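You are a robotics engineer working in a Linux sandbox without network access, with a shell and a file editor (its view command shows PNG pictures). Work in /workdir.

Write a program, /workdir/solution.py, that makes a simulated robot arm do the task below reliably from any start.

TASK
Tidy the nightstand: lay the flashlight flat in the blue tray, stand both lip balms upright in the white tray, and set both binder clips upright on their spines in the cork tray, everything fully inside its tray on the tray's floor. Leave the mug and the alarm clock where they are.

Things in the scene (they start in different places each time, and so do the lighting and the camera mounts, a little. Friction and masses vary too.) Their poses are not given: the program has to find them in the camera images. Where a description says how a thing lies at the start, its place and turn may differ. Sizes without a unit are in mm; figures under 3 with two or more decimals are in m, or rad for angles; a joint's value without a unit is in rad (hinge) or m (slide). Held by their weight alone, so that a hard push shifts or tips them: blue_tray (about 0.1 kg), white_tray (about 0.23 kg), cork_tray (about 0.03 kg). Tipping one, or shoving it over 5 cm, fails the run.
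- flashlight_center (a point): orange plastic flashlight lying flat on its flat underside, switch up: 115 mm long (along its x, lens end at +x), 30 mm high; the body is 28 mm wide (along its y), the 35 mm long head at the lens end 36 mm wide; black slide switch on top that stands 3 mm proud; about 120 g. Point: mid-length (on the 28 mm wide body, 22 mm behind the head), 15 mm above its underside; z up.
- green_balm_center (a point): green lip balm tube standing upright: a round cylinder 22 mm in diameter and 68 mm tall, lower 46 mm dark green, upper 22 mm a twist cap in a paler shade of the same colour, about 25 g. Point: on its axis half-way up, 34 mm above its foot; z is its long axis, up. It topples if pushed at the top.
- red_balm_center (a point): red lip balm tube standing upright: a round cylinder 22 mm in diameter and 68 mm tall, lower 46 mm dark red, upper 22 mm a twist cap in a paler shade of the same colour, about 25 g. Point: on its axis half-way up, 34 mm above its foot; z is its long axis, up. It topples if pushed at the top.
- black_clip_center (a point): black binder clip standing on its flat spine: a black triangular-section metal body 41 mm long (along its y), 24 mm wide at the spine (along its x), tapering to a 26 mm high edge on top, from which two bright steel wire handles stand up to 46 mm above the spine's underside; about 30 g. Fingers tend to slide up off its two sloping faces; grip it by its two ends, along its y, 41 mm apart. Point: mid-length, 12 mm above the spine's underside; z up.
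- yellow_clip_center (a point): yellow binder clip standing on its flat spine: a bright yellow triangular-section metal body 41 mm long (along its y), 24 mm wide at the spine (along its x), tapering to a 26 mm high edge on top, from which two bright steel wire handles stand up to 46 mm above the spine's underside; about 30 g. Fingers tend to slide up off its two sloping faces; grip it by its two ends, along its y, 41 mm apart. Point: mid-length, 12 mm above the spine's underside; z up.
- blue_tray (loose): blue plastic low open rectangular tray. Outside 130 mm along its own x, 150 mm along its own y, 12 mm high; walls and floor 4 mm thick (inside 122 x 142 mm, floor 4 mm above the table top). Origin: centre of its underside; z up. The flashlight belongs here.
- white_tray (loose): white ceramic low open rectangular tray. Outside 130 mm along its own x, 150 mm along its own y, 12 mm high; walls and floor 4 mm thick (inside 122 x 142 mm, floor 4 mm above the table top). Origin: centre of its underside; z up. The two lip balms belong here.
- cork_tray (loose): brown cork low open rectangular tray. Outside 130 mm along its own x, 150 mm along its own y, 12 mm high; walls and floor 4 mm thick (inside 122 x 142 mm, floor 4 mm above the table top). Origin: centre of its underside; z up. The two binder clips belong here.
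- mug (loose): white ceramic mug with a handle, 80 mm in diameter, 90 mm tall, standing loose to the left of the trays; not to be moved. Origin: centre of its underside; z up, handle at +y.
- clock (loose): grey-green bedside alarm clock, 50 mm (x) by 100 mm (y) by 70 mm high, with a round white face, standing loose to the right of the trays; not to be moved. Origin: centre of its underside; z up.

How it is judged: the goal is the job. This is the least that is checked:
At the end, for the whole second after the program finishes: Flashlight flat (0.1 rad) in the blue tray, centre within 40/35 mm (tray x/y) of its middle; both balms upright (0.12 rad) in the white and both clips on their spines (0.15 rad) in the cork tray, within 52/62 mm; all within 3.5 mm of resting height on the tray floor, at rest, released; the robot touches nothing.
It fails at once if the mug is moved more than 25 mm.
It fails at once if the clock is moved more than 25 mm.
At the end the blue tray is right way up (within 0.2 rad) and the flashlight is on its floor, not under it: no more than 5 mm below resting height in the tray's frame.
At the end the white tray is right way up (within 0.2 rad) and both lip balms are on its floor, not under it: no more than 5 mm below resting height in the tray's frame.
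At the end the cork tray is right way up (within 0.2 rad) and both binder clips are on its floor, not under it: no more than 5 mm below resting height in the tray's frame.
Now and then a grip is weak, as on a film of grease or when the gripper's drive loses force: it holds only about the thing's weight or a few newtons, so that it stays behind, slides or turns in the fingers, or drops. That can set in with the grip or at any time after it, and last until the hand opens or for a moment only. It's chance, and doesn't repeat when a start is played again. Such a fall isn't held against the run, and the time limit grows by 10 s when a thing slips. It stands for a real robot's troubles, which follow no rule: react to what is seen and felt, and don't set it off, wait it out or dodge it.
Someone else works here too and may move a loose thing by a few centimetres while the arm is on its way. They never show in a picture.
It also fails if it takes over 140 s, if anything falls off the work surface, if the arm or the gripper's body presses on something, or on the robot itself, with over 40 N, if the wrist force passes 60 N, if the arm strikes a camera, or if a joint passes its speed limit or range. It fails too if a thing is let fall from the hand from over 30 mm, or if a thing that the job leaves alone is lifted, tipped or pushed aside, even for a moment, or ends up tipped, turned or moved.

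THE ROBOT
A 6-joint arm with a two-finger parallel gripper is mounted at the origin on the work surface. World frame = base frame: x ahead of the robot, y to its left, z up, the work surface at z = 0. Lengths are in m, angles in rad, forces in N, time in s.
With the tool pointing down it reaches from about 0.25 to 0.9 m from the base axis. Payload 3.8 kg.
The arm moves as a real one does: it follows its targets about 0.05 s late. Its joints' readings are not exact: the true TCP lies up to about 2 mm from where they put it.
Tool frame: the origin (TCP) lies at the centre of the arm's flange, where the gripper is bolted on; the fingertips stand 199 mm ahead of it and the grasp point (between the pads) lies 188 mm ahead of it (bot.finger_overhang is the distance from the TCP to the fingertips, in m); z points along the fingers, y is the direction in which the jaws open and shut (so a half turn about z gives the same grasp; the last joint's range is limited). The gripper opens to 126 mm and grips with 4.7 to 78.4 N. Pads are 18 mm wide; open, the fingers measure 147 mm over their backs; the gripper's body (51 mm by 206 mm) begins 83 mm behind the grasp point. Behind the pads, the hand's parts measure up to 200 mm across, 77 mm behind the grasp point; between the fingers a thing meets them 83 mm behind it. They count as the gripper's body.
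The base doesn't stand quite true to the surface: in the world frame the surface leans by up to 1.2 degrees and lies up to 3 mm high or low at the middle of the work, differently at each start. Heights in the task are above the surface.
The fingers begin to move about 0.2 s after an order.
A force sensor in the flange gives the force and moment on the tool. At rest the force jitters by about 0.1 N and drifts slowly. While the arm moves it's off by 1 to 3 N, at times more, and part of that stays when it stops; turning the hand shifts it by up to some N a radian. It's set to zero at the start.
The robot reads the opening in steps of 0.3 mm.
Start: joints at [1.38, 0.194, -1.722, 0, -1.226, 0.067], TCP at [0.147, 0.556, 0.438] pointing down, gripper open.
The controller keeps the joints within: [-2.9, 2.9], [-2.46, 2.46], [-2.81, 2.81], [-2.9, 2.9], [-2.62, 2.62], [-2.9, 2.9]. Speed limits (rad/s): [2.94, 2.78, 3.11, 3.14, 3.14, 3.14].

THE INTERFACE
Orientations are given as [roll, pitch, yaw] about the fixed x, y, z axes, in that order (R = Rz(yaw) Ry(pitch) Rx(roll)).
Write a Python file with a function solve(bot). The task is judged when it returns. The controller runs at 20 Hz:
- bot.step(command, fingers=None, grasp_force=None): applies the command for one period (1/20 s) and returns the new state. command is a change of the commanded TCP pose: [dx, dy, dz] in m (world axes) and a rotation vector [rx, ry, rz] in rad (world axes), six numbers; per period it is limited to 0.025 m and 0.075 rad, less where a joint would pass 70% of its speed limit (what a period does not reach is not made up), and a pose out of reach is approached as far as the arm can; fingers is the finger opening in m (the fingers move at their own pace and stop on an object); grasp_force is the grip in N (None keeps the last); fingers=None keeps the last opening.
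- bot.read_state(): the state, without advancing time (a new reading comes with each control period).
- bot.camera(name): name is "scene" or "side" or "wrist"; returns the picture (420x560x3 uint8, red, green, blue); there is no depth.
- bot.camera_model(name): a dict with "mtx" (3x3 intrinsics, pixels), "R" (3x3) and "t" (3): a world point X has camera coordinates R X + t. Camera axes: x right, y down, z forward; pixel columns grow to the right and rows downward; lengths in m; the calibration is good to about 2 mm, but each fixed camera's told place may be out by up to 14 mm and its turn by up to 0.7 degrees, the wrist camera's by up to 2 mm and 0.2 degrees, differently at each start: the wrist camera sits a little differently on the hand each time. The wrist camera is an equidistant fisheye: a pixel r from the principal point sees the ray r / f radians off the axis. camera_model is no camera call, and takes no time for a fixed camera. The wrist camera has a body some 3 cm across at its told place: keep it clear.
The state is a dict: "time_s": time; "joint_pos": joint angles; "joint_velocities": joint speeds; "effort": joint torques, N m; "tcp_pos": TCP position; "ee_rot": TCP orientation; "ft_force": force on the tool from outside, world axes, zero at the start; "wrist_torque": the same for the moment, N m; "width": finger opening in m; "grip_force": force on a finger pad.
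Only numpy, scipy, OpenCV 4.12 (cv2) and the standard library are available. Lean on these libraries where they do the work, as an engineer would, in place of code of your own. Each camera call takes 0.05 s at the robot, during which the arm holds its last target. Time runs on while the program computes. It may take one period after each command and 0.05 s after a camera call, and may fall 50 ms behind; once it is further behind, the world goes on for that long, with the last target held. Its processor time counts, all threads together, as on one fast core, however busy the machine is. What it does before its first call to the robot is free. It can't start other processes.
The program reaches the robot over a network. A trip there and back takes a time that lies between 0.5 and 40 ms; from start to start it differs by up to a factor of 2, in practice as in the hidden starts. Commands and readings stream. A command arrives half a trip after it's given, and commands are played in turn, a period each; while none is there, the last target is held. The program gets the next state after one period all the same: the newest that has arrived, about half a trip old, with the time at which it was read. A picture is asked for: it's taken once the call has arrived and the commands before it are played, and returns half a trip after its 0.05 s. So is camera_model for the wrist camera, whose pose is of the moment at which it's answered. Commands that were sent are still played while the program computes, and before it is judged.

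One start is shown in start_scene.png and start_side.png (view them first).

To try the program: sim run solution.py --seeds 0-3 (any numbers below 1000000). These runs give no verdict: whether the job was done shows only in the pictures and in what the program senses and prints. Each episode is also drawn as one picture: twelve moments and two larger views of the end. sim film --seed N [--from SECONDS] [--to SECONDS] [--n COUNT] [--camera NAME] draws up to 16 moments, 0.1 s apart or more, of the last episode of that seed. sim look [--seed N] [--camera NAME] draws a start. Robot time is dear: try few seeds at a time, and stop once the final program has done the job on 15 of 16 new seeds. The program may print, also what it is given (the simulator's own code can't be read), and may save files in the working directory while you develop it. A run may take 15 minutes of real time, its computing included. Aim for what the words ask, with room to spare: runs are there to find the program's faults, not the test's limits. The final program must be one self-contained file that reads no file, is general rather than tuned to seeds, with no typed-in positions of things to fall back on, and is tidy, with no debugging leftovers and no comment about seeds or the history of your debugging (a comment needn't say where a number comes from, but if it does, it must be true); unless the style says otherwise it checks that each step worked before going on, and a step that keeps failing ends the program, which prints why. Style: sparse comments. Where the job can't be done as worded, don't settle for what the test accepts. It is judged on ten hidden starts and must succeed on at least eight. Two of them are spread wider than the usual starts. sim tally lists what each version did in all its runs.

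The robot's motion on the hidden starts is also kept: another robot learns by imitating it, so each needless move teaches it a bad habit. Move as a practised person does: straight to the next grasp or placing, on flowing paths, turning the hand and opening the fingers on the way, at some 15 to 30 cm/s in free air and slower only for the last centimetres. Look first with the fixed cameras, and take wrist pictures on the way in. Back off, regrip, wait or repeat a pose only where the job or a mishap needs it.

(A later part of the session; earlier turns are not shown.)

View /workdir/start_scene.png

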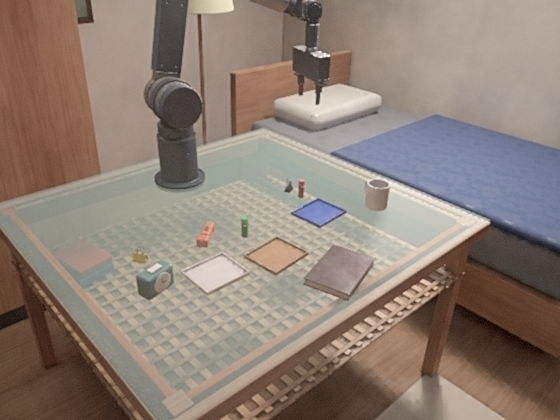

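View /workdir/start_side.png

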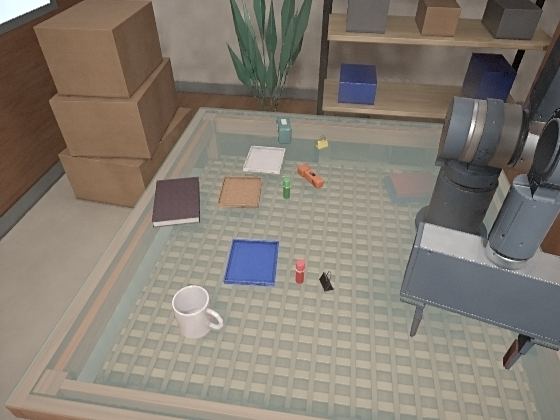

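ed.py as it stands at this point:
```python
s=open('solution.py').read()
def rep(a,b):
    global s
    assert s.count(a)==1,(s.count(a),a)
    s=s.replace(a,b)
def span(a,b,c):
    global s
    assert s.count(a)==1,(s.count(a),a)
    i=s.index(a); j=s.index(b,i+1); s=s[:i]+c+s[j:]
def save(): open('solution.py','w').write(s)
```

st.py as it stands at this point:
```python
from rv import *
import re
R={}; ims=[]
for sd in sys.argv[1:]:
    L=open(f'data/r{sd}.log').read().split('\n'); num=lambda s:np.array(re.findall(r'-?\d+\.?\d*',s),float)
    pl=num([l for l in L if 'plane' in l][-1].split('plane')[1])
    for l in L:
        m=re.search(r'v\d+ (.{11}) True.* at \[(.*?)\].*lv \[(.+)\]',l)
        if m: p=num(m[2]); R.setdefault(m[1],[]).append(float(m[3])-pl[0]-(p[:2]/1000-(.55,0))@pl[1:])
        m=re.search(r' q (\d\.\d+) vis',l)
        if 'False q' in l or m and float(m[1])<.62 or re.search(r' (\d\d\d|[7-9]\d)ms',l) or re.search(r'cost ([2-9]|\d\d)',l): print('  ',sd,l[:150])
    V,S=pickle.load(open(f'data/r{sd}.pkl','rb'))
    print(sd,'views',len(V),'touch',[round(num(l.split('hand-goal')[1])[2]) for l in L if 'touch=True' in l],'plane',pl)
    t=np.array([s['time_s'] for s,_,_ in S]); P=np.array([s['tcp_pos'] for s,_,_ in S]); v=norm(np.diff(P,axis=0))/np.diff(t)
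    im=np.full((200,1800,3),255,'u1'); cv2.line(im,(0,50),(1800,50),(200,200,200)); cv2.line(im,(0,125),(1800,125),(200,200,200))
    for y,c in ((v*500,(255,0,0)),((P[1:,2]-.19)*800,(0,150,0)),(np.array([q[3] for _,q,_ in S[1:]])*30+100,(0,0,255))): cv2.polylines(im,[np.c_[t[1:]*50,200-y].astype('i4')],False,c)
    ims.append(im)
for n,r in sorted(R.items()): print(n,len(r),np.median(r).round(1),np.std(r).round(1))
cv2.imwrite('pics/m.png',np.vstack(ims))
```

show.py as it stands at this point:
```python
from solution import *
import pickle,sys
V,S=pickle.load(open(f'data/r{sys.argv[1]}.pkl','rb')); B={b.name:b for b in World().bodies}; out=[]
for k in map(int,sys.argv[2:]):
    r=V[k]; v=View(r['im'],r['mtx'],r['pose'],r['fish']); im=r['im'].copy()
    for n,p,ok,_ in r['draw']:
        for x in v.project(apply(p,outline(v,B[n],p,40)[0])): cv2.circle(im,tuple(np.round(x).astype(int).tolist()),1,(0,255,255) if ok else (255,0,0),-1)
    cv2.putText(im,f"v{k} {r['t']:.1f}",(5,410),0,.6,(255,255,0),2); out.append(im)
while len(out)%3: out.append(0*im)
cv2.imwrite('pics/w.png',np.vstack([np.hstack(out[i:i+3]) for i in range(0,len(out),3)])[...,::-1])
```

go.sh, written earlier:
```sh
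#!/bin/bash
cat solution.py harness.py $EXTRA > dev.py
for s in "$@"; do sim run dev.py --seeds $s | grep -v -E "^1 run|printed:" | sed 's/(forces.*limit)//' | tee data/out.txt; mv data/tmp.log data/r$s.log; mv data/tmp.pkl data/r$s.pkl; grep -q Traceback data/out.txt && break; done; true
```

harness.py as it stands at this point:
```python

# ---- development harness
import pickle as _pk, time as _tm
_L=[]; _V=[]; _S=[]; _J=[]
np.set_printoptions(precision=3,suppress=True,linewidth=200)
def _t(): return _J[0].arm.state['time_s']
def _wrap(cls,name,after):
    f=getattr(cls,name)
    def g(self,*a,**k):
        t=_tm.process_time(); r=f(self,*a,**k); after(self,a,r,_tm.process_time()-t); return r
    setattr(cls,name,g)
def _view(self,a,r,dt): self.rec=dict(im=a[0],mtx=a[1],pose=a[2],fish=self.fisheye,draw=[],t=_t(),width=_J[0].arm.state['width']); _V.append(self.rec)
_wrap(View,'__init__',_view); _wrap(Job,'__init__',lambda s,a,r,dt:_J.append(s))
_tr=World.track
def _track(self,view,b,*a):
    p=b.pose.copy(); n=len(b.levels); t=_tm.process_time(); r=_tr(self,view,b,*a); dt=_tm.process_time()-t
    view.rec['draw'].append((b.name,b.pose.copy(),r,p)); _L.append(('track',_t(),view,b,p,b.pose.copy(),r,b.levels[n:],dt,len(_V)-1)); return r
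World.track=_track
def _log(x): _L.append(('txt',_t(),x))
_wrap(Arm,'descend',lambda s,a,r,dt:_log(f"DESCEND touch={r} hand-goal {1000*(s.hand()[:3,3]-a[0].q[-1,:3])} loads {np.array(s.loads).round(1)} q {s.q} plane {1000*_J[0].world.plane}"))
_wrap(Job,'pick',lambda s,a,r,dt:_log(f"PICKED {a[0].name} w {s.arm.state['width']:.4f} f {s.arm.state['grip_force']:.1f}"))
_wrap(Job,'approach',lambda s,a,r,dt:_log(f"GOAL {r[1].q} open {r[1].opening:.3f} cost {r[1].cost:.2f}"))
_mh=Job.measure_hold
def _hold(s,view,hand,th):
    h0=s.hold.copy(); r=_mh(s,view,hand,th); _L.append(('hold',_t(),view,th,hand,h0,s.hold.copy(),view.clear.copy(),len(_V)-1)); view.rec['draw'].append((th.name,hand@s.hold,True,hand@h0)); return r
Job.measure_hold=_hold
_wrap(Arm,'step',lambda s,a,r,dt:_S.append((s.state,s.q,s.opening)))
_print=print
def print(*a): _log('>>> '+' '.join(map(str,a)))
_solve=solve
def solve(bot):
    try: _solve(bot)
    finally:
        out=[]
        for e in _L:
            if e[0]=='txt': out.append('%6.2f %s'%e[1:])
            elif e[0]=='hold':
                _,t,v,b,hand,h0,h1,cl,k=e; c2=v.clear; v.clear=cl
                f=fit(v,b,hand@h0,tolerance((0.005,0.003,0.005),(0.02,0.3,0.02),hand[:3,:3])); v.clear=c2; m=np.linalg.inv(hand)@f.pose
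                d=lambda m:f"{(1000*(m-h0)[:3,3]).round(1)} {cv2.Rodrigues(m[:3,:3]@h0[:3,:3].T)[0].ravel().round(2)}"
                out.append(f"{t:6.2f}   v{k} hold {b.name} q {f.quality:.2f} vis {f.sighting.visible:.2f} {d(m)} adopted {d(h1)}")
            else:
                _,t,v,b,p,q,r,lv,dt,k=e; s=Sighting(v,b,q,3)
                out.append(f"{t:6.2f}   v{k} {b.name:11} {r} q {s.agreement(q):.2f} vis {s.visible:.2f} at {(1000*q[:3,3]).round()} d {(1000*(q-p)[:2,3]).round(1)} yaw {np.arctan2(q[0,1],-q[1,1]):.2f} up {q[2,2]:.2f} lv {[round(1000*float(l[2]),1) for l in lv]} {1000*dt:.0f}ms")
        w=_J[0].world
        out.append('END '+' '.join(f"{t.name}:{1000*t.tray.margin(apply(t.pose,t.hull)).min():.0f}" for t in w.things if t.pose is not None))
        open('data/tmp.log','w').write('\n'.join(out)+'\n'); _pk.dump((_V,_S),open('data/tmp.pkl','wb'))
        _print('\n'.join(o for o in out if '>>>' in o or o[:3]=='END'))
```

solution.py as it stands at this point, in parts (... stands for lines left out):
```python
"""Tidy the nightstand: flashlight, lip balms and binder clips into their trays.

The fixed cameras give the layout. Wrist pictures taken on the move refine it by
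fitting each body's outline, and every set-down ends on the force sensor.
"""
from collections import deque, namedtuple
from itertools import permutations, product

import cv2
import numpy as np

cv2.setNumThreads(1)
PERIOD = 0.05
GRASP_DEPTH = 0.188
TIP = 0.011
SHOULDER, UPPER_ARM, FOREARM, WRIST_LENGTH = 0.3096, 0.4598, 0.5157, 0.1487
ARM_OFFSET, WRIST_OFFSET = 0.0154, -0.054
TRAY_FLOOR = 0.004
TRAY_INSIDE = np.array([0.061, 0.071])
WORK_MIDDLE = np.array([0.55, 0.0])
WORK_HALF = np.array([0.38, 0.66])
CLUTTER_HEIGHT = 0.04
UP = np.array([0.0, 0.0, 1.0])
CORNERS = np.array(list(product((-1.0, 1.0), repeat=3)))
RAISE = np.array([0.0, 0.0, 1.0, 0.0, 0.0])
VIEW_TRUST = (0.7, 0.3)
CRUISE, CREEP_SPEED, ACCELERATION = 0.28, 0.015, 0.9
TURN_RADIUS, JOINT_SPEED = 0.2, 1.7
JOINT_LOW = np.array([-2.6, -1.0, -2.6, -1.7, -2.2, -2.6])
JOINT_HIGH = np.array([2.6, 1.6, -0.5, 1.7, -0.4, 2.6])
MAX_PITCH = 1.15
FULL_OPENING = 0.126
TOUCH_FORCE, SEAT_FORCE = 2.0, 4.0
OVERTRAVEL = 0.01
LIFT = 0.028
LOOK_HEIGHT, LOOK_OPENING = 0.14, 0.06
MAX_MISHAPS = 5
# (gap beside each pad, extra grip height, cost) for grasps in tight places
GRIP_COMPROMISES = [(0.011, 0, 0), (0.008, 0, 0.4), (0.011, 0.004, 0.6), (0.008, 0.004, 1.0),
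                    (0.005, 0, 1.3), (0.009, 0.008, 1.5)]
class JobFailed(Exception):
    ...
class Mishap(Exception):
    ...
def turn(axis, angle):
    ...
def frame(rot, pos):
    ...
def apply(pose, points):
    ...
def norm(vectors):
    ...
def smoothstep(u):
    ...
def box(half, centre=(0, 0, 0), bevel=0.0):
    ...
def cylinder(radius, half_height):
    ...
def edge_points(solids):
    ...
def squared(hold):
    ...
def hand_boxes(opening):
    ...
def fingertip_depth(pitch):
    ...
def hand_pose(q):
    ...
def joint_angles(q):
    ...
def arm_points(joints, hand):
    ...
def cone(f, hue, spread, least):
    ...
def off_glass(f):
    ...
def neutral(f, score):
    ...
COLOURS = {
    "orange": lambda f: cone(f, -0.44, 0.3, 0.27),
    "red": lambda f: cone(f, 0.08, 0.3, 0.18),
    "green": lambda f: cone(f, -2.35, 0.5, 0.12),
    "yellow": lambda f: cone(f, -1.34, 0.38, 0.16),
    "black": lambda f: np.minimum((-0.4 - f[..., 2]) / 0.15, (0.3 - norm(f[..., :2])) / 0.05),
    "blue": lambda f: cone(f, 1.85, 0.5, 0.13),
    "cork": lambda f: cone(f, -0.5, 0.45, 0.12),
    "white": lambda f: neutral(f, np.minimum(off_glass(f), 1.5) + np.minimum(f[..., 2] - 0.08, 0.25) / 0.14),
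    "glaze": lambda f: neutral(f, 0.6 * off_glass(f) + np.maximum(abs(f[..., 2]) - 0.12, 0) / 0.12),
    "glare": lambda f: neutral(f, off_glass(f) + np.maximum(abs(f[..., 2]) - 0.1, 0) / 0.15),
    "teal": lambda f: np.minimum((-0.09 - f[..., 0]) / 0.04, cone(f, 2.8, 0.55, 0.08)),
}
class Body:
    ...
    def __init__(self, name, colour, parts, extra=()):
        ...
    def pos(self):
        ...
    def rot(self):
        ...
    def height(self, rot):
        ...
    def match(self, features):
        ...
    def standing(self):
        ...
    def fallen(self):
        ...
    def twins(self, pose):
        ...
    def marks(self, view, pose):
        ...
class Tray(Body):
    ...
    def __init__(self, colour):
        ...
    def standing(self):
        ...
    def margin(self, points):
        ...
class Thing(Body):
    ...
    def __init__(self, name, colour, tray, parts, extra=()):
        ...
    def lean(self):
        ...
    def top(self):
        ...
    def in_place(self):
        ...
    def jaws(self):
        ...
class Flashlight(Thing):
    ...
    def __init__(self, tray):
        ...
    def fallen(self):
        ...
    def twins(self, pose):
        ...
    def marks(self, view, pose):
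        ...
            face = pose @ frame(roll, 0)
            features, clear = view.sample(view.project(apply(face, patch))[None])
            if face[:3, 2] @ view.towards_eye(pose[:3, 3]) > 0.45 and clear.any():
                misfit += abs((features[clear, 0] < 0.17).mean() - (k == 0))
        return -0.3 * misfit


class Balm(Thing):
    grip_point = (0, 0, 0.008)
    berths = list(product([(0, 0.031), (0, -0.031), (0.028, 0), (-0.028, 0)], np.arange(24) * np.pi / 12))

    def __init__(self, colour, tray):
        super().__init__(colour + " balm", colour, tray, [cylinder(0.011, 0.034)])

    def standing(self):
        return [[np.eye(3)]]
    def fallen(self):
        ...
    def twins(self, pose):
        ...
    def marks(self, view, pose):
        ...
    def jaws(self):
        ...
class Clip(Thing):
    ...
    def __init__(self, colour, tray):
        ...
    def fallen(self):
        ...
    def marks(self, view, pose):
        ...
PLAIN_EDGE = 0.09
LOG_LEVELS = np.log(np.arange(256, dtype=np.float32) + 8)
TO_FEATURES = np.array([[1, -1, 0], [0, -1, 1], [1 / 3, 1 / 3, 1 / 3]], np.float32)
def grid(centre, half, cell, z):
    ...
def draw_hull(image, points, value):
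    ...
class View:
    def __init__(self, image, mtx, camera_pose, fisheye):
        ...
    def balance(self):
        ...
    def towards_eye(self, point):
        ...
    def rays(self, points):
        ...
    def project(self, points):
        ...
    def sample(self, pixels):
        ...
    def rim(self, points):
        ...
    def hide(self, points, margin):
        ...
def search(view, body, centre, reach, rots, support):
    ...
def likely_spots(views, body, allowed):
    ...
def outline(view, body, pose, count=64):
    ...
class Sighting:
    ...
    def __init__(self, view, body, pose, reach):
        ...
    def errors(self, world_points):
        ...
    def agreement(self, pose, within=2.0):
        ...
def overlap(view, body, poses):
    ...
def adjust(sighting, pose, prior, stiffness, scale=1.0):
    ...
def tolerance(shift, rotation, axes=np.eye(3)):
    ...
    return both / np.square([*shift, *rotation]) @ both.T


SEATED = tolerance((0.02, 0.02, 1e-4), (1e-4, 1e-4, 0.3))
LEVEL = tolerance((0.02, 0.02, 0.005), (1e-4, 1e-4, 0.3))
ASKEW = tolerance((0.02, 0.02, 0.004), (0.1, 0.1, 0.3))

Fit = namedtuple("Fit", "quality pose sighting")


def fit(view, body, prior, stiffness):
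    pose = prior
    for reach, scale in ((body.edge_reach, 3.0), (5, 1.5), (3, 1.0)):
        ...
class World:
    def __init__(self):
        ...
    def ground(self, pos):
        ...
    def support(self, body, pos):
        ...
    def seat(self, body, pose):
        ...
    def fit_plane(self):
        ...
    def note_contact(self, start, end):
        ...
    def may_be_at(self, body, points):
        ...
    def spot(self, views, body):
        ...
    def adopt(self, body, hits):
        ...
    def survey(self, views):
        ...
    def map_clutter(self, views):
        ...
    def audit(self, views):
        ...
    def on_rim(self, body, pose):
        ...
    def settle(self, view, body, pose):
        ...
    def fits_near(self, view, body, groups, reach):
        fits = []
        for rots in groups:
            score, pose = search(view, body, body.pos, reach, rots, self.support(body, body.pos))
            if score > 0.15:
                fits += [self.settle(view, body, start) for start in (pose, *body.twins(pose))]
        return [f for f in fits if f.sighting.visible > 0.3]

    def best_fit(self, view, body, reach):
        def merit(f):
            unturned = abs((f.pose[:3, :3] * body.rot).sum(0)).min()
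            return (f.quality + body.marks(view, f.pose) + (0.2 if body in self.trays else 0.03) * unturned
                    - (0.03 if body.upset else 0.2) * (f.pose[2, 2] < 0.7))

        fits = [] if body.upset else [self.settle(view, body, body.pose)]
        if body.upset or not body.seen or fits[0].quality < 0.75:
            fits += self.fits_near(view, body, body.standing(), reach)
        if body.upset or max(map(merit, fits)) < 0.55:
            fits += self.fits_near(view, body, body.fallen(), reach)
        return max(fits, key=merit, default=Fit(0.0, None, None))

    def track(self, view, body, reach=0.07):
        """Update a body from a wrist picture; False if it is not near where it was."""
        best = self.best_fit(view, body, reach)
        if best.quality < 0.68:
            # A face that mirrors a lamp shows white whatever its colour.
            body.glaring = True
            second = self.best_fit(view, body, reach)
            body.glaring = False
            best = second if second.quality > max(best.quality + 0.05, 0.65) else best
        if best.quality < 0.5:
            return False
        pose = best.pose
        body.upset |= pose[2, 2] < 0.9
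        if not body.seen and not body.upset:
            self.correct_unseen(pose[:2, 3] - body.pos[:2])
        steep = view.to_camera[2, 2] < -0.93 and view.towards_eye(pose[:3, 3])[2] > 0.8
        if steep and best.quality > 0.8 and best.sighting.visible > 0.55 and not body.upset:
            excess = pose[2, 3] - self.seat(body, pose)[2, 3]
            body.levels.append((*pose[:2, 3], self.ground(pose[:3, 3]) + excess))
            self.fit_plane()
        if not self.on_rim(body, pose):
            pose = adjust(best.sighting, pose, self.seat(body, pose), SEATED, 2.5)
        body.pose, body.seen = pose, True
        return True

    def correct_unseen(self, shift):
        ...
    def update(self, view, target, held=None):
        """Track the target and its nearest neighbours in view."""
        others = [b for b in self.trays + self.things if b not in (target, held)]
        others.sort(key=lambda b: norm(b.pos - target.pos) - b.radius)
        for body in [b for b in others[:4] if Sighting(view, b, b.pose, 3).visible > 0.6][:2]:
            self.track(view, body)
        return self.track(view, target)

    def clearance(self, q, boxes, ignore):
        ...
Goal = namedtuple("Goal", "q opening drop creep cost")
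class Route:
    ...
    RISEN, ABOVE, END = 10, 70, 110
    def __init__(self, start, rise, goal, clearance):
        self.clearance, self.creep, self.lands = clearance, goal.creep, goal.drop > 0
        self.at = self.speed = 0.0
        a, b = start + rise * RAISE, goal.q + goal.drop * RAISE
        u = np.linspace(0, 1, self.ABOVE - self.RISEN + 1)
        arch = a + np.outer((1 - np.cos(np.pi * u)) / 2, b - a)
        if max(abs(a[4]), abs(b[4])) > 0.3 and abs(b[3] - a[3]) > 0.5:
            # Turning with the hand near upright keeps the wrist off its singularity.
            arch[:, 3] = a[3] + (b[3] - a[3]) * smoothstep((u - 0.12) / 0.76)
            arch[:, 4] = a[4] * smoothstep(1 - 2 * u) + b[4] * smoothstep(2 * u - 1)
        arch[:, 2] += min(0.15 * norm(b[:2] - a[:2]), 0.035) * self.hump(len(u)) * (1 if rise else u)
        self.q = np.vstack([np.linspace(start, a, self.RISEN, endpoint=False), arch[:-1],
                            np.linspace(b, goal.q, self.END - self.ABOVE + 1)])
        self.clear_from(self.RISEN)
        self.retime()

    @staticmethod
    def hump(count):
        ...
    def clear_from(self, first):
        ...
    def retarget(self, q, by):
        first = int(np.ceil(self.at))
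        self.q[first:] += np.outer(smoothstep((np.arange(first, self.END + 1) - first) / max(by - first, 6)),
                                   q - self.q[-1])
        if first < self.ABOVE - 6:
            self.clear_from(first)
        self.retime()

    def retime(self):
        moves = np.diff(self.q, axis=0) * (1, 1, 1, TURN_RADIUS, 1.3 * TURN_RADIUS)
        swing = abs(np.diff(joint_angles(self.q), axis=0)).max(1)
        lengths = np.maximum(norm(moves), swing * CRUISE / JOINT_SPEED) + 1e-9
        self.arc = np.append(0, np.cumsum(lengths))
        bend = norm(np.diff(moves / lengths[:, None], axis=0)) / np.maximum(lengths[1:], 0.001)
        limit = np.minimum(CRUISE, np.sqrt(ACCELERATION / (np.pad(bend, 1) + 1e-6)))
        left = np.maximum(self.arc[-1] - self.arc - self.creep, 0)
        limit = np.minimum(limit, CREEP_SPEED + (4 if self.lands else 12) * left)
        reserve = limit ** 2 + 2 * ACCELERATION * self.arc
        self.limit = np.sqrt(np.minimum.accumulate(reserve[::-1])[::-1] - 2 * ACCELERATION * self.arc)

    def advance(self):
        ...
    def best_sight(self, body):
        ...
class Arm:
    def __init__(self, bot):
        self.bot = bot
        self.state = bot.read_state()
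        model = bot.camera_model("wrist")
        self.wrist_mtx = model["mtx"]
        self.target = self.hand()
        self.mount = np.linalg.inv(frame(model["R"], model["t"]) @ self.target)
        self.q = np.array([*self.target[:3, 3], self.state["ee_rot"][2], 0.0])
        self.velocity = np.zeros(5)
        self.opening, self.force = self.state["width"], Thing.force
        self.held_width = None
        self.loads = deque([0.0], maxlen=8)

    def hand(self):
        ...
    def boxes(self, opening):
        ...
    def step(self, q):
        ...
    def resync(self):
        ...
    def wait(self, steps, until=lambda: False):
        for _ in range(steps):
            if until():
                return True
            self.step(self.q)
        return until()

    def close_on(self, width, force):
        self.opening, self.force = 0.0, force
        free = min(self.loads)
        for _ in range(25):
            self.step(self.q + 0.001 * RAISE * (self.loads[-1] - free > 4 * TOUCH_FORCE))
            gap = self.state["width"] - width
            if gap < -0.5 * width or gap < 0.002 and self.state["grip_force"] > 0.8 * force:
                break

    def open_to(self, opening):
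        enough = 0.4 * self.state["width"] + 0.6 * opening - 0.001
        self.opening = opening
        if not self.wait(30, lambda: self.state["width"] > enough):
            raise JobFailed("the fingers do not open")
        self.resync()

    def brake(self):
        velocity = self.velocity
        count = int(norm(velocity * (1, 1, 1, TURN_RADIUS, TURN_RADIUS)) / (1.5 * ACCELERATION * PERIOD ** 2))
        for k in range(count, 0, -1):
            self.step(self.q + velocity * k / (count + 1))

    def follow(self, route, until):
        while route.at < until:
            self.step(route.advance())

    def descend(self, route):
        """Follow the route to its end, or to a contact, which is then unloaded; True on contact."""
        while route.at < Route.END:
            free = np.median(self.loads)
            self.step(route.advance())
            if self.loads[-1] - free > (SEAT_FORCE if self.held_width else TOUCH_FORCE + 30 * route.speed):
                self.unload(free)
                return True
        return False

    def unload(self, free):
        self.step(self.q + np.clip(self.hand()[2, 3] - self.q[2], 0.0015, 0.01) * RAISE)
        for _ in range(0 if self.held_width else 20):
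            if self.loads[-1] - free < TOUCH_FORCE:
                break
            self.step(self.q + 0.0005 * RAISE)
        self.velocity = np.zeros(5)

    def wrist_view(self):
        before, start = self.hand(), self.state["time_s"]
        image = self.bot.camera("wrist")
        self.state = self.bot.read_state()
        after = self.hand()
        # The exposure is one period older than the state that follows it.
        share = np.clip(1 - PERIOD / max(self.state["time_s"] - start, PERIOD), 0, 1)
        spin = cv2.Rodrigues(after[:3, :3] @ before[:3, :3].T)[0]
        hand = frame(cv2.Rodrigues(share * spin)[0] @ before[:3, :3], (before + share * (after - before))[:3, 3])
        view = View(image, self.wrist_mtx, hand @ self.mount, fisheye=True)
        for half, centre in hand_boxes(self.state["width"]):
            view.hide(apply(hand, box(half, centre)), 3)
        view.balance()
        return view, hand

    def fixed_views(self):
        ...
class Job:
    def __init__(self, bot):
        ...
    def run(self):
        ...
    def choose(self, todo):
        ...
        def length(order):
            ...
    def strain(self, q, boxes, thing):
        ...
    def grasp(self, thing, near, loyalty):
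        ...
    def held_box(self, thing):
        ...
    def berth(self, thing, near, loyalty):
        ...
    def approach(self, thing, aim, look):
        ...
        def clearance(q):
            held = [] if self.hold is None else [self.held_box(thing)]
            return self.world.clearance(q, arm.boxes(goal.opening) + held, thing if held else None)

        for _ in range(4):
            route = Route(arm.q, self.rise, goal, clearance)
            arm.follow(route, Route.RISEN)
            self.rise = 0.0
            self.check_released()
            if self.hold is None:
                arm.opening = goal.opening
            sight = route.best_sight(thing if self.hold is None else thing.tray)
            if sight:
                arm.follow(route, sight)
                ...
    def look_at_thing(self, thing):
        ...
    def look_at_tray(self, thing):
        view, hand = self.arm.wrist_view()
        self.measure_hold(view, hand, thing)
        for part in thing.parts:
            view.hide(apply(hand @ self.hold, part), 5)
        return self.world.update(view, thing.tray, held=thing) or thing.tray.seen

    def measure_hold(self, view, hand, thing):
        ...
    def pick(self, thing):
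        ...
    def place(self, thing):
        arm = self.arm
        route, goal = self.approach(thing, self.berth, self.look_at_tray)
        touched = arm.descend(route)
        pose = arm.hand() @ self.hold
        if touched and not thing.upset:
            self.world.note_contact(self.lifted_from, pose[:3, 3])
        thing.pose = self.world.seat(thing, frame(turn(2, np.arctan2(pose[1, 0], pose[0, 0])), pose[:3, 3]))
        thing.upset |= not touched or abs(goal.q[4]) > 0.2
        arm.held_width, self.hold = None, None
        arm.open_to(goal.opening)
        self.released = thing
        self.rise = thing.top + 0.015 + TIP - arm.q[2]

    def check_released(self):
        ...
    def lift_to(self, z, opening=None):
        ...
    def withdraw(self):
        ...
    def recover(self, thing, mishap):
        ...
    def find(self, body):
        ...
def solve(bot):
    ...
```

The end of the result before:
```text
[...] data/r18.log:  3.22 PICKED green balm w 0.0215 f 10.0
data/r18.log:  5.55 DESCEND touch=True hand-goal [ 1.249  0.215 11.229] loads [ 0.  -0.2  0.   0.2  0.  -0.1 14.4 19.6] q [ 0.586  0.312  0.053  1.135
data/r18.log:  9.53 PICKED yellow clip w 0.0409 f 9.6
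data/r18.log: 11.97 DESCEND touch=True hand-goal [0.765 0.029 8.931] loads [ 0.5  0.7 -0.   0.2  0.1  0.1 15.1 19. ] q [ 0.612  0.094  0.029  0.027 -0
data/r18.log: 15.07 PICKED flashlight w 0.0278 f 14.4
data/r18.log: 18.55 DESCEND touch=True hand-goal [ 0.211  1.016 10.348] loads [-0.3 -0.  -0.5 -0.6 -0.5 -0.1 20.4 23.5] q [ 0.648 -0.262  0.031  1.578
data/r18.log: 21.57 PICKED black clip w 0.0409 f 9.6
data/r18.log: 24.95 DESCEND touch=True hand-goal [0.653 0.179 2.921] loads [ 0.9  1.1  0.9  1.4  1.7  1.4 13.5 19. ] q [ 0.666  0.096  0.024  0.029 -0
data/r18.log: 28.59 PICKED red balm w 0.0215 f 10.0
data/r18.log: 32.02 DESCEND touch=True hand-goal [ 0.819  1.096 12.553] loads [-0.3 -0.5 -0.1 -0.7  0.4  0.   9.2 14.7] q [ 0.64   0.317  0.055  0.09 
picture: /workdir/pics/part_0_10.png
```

```bash
cd /workdir; python3 - <<'E'
from ed import *
span("    def close_on(","    def brake(",'''    def pressing(self, force=TOUCH_FORCE):
        return self.loads[-1] - self.free_load > force

    def ease(self, force=TOUCH_FORCE):
        """Hold still for a period, giving way upwards if the hand is pressing down."""
        self.step(self.q + 0.0005 * RAISE * self.pressing(force))

    def close_on(self, width, force):
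        self.opening, self.force = 0.0, force
        settled = 0
        for _ in range(25):
            self.ease(2 * TOUCH_FORCE)
            gap = self.state["width"] - width
            settled += abs(gap) < 0.002
            if gap < -0.5 * width or settled > 3 or settled and self.state["grip_force"] > 0.8 * force:
                break

    def open_to(self, opening):
        enough = 0.4 * self.state["width"] + 0.6 * opening - 0.001
        self.opening = opening
        for _ in range(30):
            self.ease()
            if self.state["width"] > enough:
                return self.resync()
        raise JobFailed("the fingers do not open")

''')
span("    def descend(","    def wrist_view",'''    def descend(self, route):
        """Follow the route to its end or to a contact; True if the contact was a firm one."""
        while route.at < Route.END:
            self.free_load = np.median(self.loads[-7:])
            self.step(route.advance())
            if self.pressing(SEAT_FORCE if self.held_width else TOUCH_FORCE + 30 * route.speed):
                self.step(self.q + np.clip(self.hand()[2, 3] - self.q[2], 0.0015, 0.01) * RAISE)
                for _ in range(20):
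                    if self.pressing() and not self.held_width:
                        self.ease()
                self.velocity = np.zeros(5)
                return True
            # In a weak grip the thing slides as it lands, and little more than its weight comes off.
            due = self.held_width and self.hand()[2, 3] < route.q[-1, 2] + OVERTRAVEL - 0.001
            if due and np.median(self.loads[-4:]) - np.mean(self.loads[-20:-7]) > WEIGHT_RELIEF:
                break
        return False

''')
rep("        self.loads = deque([0.0], maxlen=8)\n","        self.loads, self.free_load = [0.0], 0.0\n")
rep("deque, namedtuple","namedtuple")
rep("TOUCH_FORCE, SEAT_FORCE = 2.0, 4.0","TOUCH_FORCE, SEAT_FORCE, WEIGHT_RELIEF = 2.0, 4.0, 0.6")
rep("thing.upset |= not touched or abs(goal.q[4]) > 0.2","thing.upset |= route.at == Route.END")
rep("        touched = arm.descend(route)\n","        firm = arm.descend(route)\n"); rep("if touched and not","if firm and not")
rep("class Balm(Thing):\n","class Balm(Thing):\n    edge_inset = 0.55\n")
rep("def best_fit(self, view, body, reach):","def best_fit(self, view, body, reach, thorough):")
rep("        if body.upset or max(map(merit, fits)) < 0.55:","        if body.upset or thorough and max(map(merit, fits)) < 0.55:")
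rep("        if body.upset or not body.seen or fits[0].quality < 0.75:","        if body.upset or not body.seen or fits[0].quality < 0.7:")
span("    def track(self","        if not body.seen and not body.upset:",'''    def track(self, view, body, reach=0.07, thorough=True):
        """Update a body from a wrist picture; False if it is not near where it was."""
        best = self.best_fit(view, body, reach, thorough)
        if thorough and best.quality < 0.68:
            # A face that mirrors a lamp shows white whatever its colour.
            body.glaring = True
            second = self.best_fit(view, body, reach, thorough)
            body.glaring = False
            best = second if second.quality > max(best.quality + 0.05, 0.65) else best
        if best.quality < (0.45 if thorough else 0.72):
            return False
        pose = best.pose
        body.upset |= pose[2, 2] < 0.9
''')
rep('''            self.track(view, body)
        return''','''            if not self.track(view, body, thorough=False) and body in self.things and body.in_place():
                sighting = Sighting(view, body, body.pose, 10)
                if sighting.visible > 0.9 and overlap(view, body, [body.pose])[0] < 0.35:
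                    self.track(view, body)
        return''')
rep('''            sight = route.best_sight(thing if self.hold is None else thing.tray)
            if sight:
''','''            target = thing if self.hold is None else thing.tray
            sight = route.best_sight(target)
            if sight and (not target.seen or thing.upset or target is thing and route.arc[sight] > 0.15):
''')
rep("        self.retime()\n\n    def retime(self):","        self.cruise = np.clip(self.speed, 0.15, 0.2)\n        self.retime()\n\n    def retime(self):")
rep("        self.at = self.speed = 0.0\n","        self.at, self.speed, self.cruise = 0.0, 0.0, CRUISE\n")
rep("np.minimum(CRUISE, np.sqrt","np.minimum(self.cruise, np.sqrt")
rep('''        return self.world.update(view, thing.tray, held=thing) or thing.tray.seen
''','''        found = self.world.update(view, thing.tray, held=thing)
        if not thing.upset:
            # A better estimate of the surface also tells how high up the thing was gripped.
            self.hold[2, 3] -= thing.pos[2] - self.lifted_from[2]
            self.lifted_from = thing.pos.copy()
        return found or thing.tray.seen and Sighting(view, thing.tray, thing.tray.pose, 3).visible < 0.5
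''')
save()
E
sed -i 's/def _track(self,view,b,\*a):/def _track(self,view,b,*a,**k):/; s/r=_tr(self,view,b,\*a);/r=_tr(self,view,b,*a,**k);/; s/np.array(s.loads).round(1)}/np.array(s.loads[-8:]).round(1)} grip {s.state["grip_force"]:.1f}/' harness.py
./go.sh 10 13 14 19 20 22; python3 st.py 10 13 14 19 20 22
```

```text
seed 10: ran (33.18 s, 0.31 s of it while the program computed)
  peaks : {'wrist_N': 21.49, 'joint_speed': 0.38}
     31.77 >>> Done: everything was seen in its tray.
    END flashlight:9 green balm:24 red balm:21 black clip:21 yellow clip:23
seed 10 drawn, picture: /workdir/pics/film_47_10.png
seed 13: ran (39.0 s, 0.82 s of it while the program computed)
  peaks : {'wrist_N': 20.5, 'joint_speed': 0.54}; upsets: ['flashlight was moved 32 mm at 1.8 s']
     37.56 >>> Done: everything was seen in its tray.
    END flashlight:11 green balm:28 red balm:30 black clip:27 yellow clip:30
seed 13 drawn, picture: /workdir/pics/film_48_13.png
seed 14: ran (34.08 s, 0.24 s of it while the program computed)
  peaks : {'wrist_N': 25.75, 'joint_speed': 0.39}
     32.66 >>> Done: everything was seen in its tray.
    END flashlight:12 green balm:26 red balm:22 black clip:29 yellow clip:30
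seed 14 drawn, picture: /workdir/pics/film_49_14.png
seed 19: ran (32.09 s, 0.33 s of it while the program computed)
  peaks : {'wrist_N': 28.51, 'joint_speed': 0.33}
     30.62 >>> Done: everything was seen in its tray.
    END flashlight:11 green balm:23 red balm:21 black clip:28 yellow clip:29
seed 19 drawn, picture: /workdir/pics/film_50_19.png
seed 20: stopped at 32.93 s: the force at the wrist passed 60 N (32.93 s, 0.47 s of it while the program computed)
  peaks : {'wrist_N': 65.26, 'joint_speed': 0.46}; upsets: ['flashlight was moved 26 mm at 12.6 s']
     31.46 >>> Trouble with the black clip: the fingers met something on the way down.
    END flashlight:13 green balm:30 red balm:29 black clip:-467 yellow clip:29
seed 20 drawn, picture: /workdir/pics/film_51_20.png
seed 22: ran (33.54 s, 0.28 s of it while the program computed)
  peaks : {'wrist_N': 25.67, 'joint_speed': 0.44}
     32.09 >>> Done: everything was seen in its tray.
    END flashlight:12 green balm:23 red balm:21 black clip:28 yellow clip:29
seed 22 drawn, picture: /workdir/pics/film_52_22.png
   10  19.68   v15 flashlight  False q 0.18 vis 0.80 at [ 630. -209.   18.] d [0. 0.] yaw -1.61 up 1.00 lv [] 20ms
   10  31.63   v22 black clip  True q 0.61 vis 1.00 at [642.  18.  15.] d [-0.3  0.8] yaw 0.02 up 1.00 lv [] 32ms
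10 views 25 touch [8, 9, 11, 10] plane [  0.48 -11.75   4.33]
   13   8.82   v7 black clip  False q 0.56 vis 1.00 at [ 629. -263.   11.] d [0. 0.] yaw -1.54 up 1.00 lv [] 12ms
   13   9.18   v8 black clip  False q 0.54 vis 1.00 at [ 629. -263.   11.] d [0. 0.] yaw -1.54 up 1.00 lv [] 4ms
   13  11.46   v9 black clip  False q 0.46 vis 1.00 at [ 629. -263.   11.] d [0. 0.] yaw -1.54 up 1.00 lv [] 12ms
   13  13.18   v10 black clip  False q 0.48 vis 1.00 at [ 629. -263.   12.] d [0. 0.] yaw -1.54 up 1.00 lv [] 16ms
   13  20.80   v16 flashlight  True q 0.79 vis 0.35 at [548. 157.  18.] d [-15.6 -25.4] yaw 2.42 up 0.00 lv [] 120ms
   13  22.85   v17 flashlight  True q 1.00 vis 0.38 at [548. 157.  15.] d [-0.5 -0.8] yaw 2.29 up 1.00 lv [] 80ms
   13  24.68   v18 flashlight  True q 0.97 vis 0.76 at [545. 154.  15.] d [-2.8 -2.5] yaw 2.29 up 1.00 lv [] 108ms
   13  25.47   v19 flashlight  True q 0.93 vis 0.84 at [543. 156.  15.] d [-1.6  2.3] yaw 2.29 up 1.00 lv [] 120ms
   13  30.44   v22 flashlight  True q 0.84 vis 0.85 at [689. -79.  17.] d [-1.4 -3.3] yaw 1.69 up 1.00 lv [] 128ms
   13  31.19   v23 flashlight  False q 0.69 vis 1.00 at [689. -79.  17.] d [0. 0.] yaw 1.69 up 1.00 lv [] 40ms
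   13  31.61   v24 flashlight  False q 0.70 vis 1.00 at [689. -79.  17.] d [0. 0.] yaw 1.69 up 1.00 lv [] 4ms
13 views 30 touch [7, 9, 9, 10, 9] plane [ -0.17 -10.57   6.18]
   14  27.61   v20 black clip  False q 0.50 vis 1.00 at [595. -69.  18.] d [0. 0.] yaw -1.52 up 1.00 lv [] 12ms
14 views 27 touch [12, 11, 10, 9, 10] plane [ 1.51  6.44 -7.24]
   19   7.66   v7 black clip  False q 0.61 vis 1.00 at [436. 140.  13.] d [0. 0.] yaw -3.00 up 1.00 lv [] 8ms
   19  10.78   v9 green balm  False q 0.14 vis 1.00 at [ 440. -171.   34.] d [0. 0.] yaw 3.14 up 1.00 lv [] 8ms
19 views 26 touch [10, 9, 10, 14, 10] plane [ 0.84 11.64 11.01]
   20  21.34   v16 flashlight  False q 0.44 vis 0.68 at [ 531. -217.   25.] d [0. 0.] yaw 1.60 up 1.00 lv [] 24ms
   20  30.29   v19 flashlight  False q 0.65 vis 1.00 at [ 531. -217.   25.] d [0. 0.] yaw 1.60 up 1.00 lv [] 28ms
   20  30.94   v20 flashlight  False q 0.71 vis 0.67 at [ 531. -217.   25.] d [0. 0.] yaw 1.60 up 1.00 lv [] 40ms
   20  30.94   v20 black clip  True q 0.54 vis 1.00 at [ 532. -441.   21.] d [4.5 5.1] yaw 3.12 up 1.00 lv [] 36ms
   20  30.94 GOAL [ 0.532 -0.441  0.029 -0.025  0.   ] open 0.063 cost 6.35
   20  32.12   v21 black clip  True q 0.61 vis 1.00 at [ 537. -440.   21.] d [4.9 0.9] yaw -3.14 up 1.00 lv [] 88ms
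   20  32.35   v22 flashlight  False q 0.65 vis 1.00 at [ 531. -217.   25.] d [0. 0.] yaw 1.60 up 1.00 lv [] 36ms
   20  32.35   v22 black clip  True q 0.61 vis 1.00 at [ 537. -440.   21.] d [0.  0.3] yaw -3.14 up 1.00 lv [] 44ms
   20  32.92   v23 flashlight  False q 0.67 vis 0.76 at [ 531. -217.   25.] d [0. 0.] yaw 1.60 up 1.00 lv [] 24ms
   20  32.92   v23 black clip  True q 0.39 vis 0.94 at [ 529. -460.   21.] d [ -7.8 -19.9] yaw -3.11 up 1.00 lv [] 40ms
20 views 24 touch [10, 12, 11, 10, 60] plane [  3.22   7.53 -13.37]
   22  31.96   v22 black clip  True q 0.61 vis 1.00 at [569. 306.  12.] d [1.2 0. ] yaw -1.51 up 1.00 lv [] 40ms
22 views 25 touch [16, 8, 7, 10, 9] plane [-2.07 -0.5  -8.02]
black clip  16 -2.0 2.4
blue tray   22 0.7 1.1
cork tray   25 0.4 1.8
flashlight  18 -1.0 2.1
green balm  23 0.1 1.9
red balm    25 0.8 1.9
white tray  33 -0.4 1.2
yellow clip 30 0.7 1.4
```

```bash
cd /workdir; cp data/r20.pkl data/r920.pkl; python3 show.py 20 0 1 16 19 20 21; cp pics/w.png pics/a.png;  python3 show.py 13 7 9 16; python3 -c "
import cv2,numpy as np
cv2.imwrite('pics/w.png',np.vstack([cv2.imread(f'pics/{n}.png') for n in 'aw']))"; grep black data/r20.log | cut -c1-150
```

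View /workdir/pics/w.png

```text
 30.29   v19 black clip  True q 0.62 vis 1.00 at [ 528. -446.   21.] d [-14.   67.6] yaw 3.12 up 1.00 lv [14.8] 52ms
 30.94   v20 black clip  True q 0.54 vis 1.00 at [ 532. -441.   21.] d [4.5 5.1] yaw 3.12 up 1.00 lv [] 36ms
 31.46 >>> Trouble with the black clip: the fingers met something on the way down.
 32.12   v21 black clip  True q 0.61 vis 1.00 at [ 537. -440.   21.] d [4.9 0.9] yaw -3.14 up 1.00 lv [] 88ms
 32.35   v22 black clip  True q 0.61 vis 1.00 at [ 537. -440.   21.] d [0.  0.3] yaw -3.14 up 1.00 lv [] 44ms
 32.92   v23 black clip  True q 0.39 vis 0.94 at [ 529. -460.   21.] d [ -7.8 -19.9] yaw -3.11 up 1.00 lv [] 40ms
END flashlight:13 green balm:30 red balm:29 black clip:-467 yellow clip:29
```

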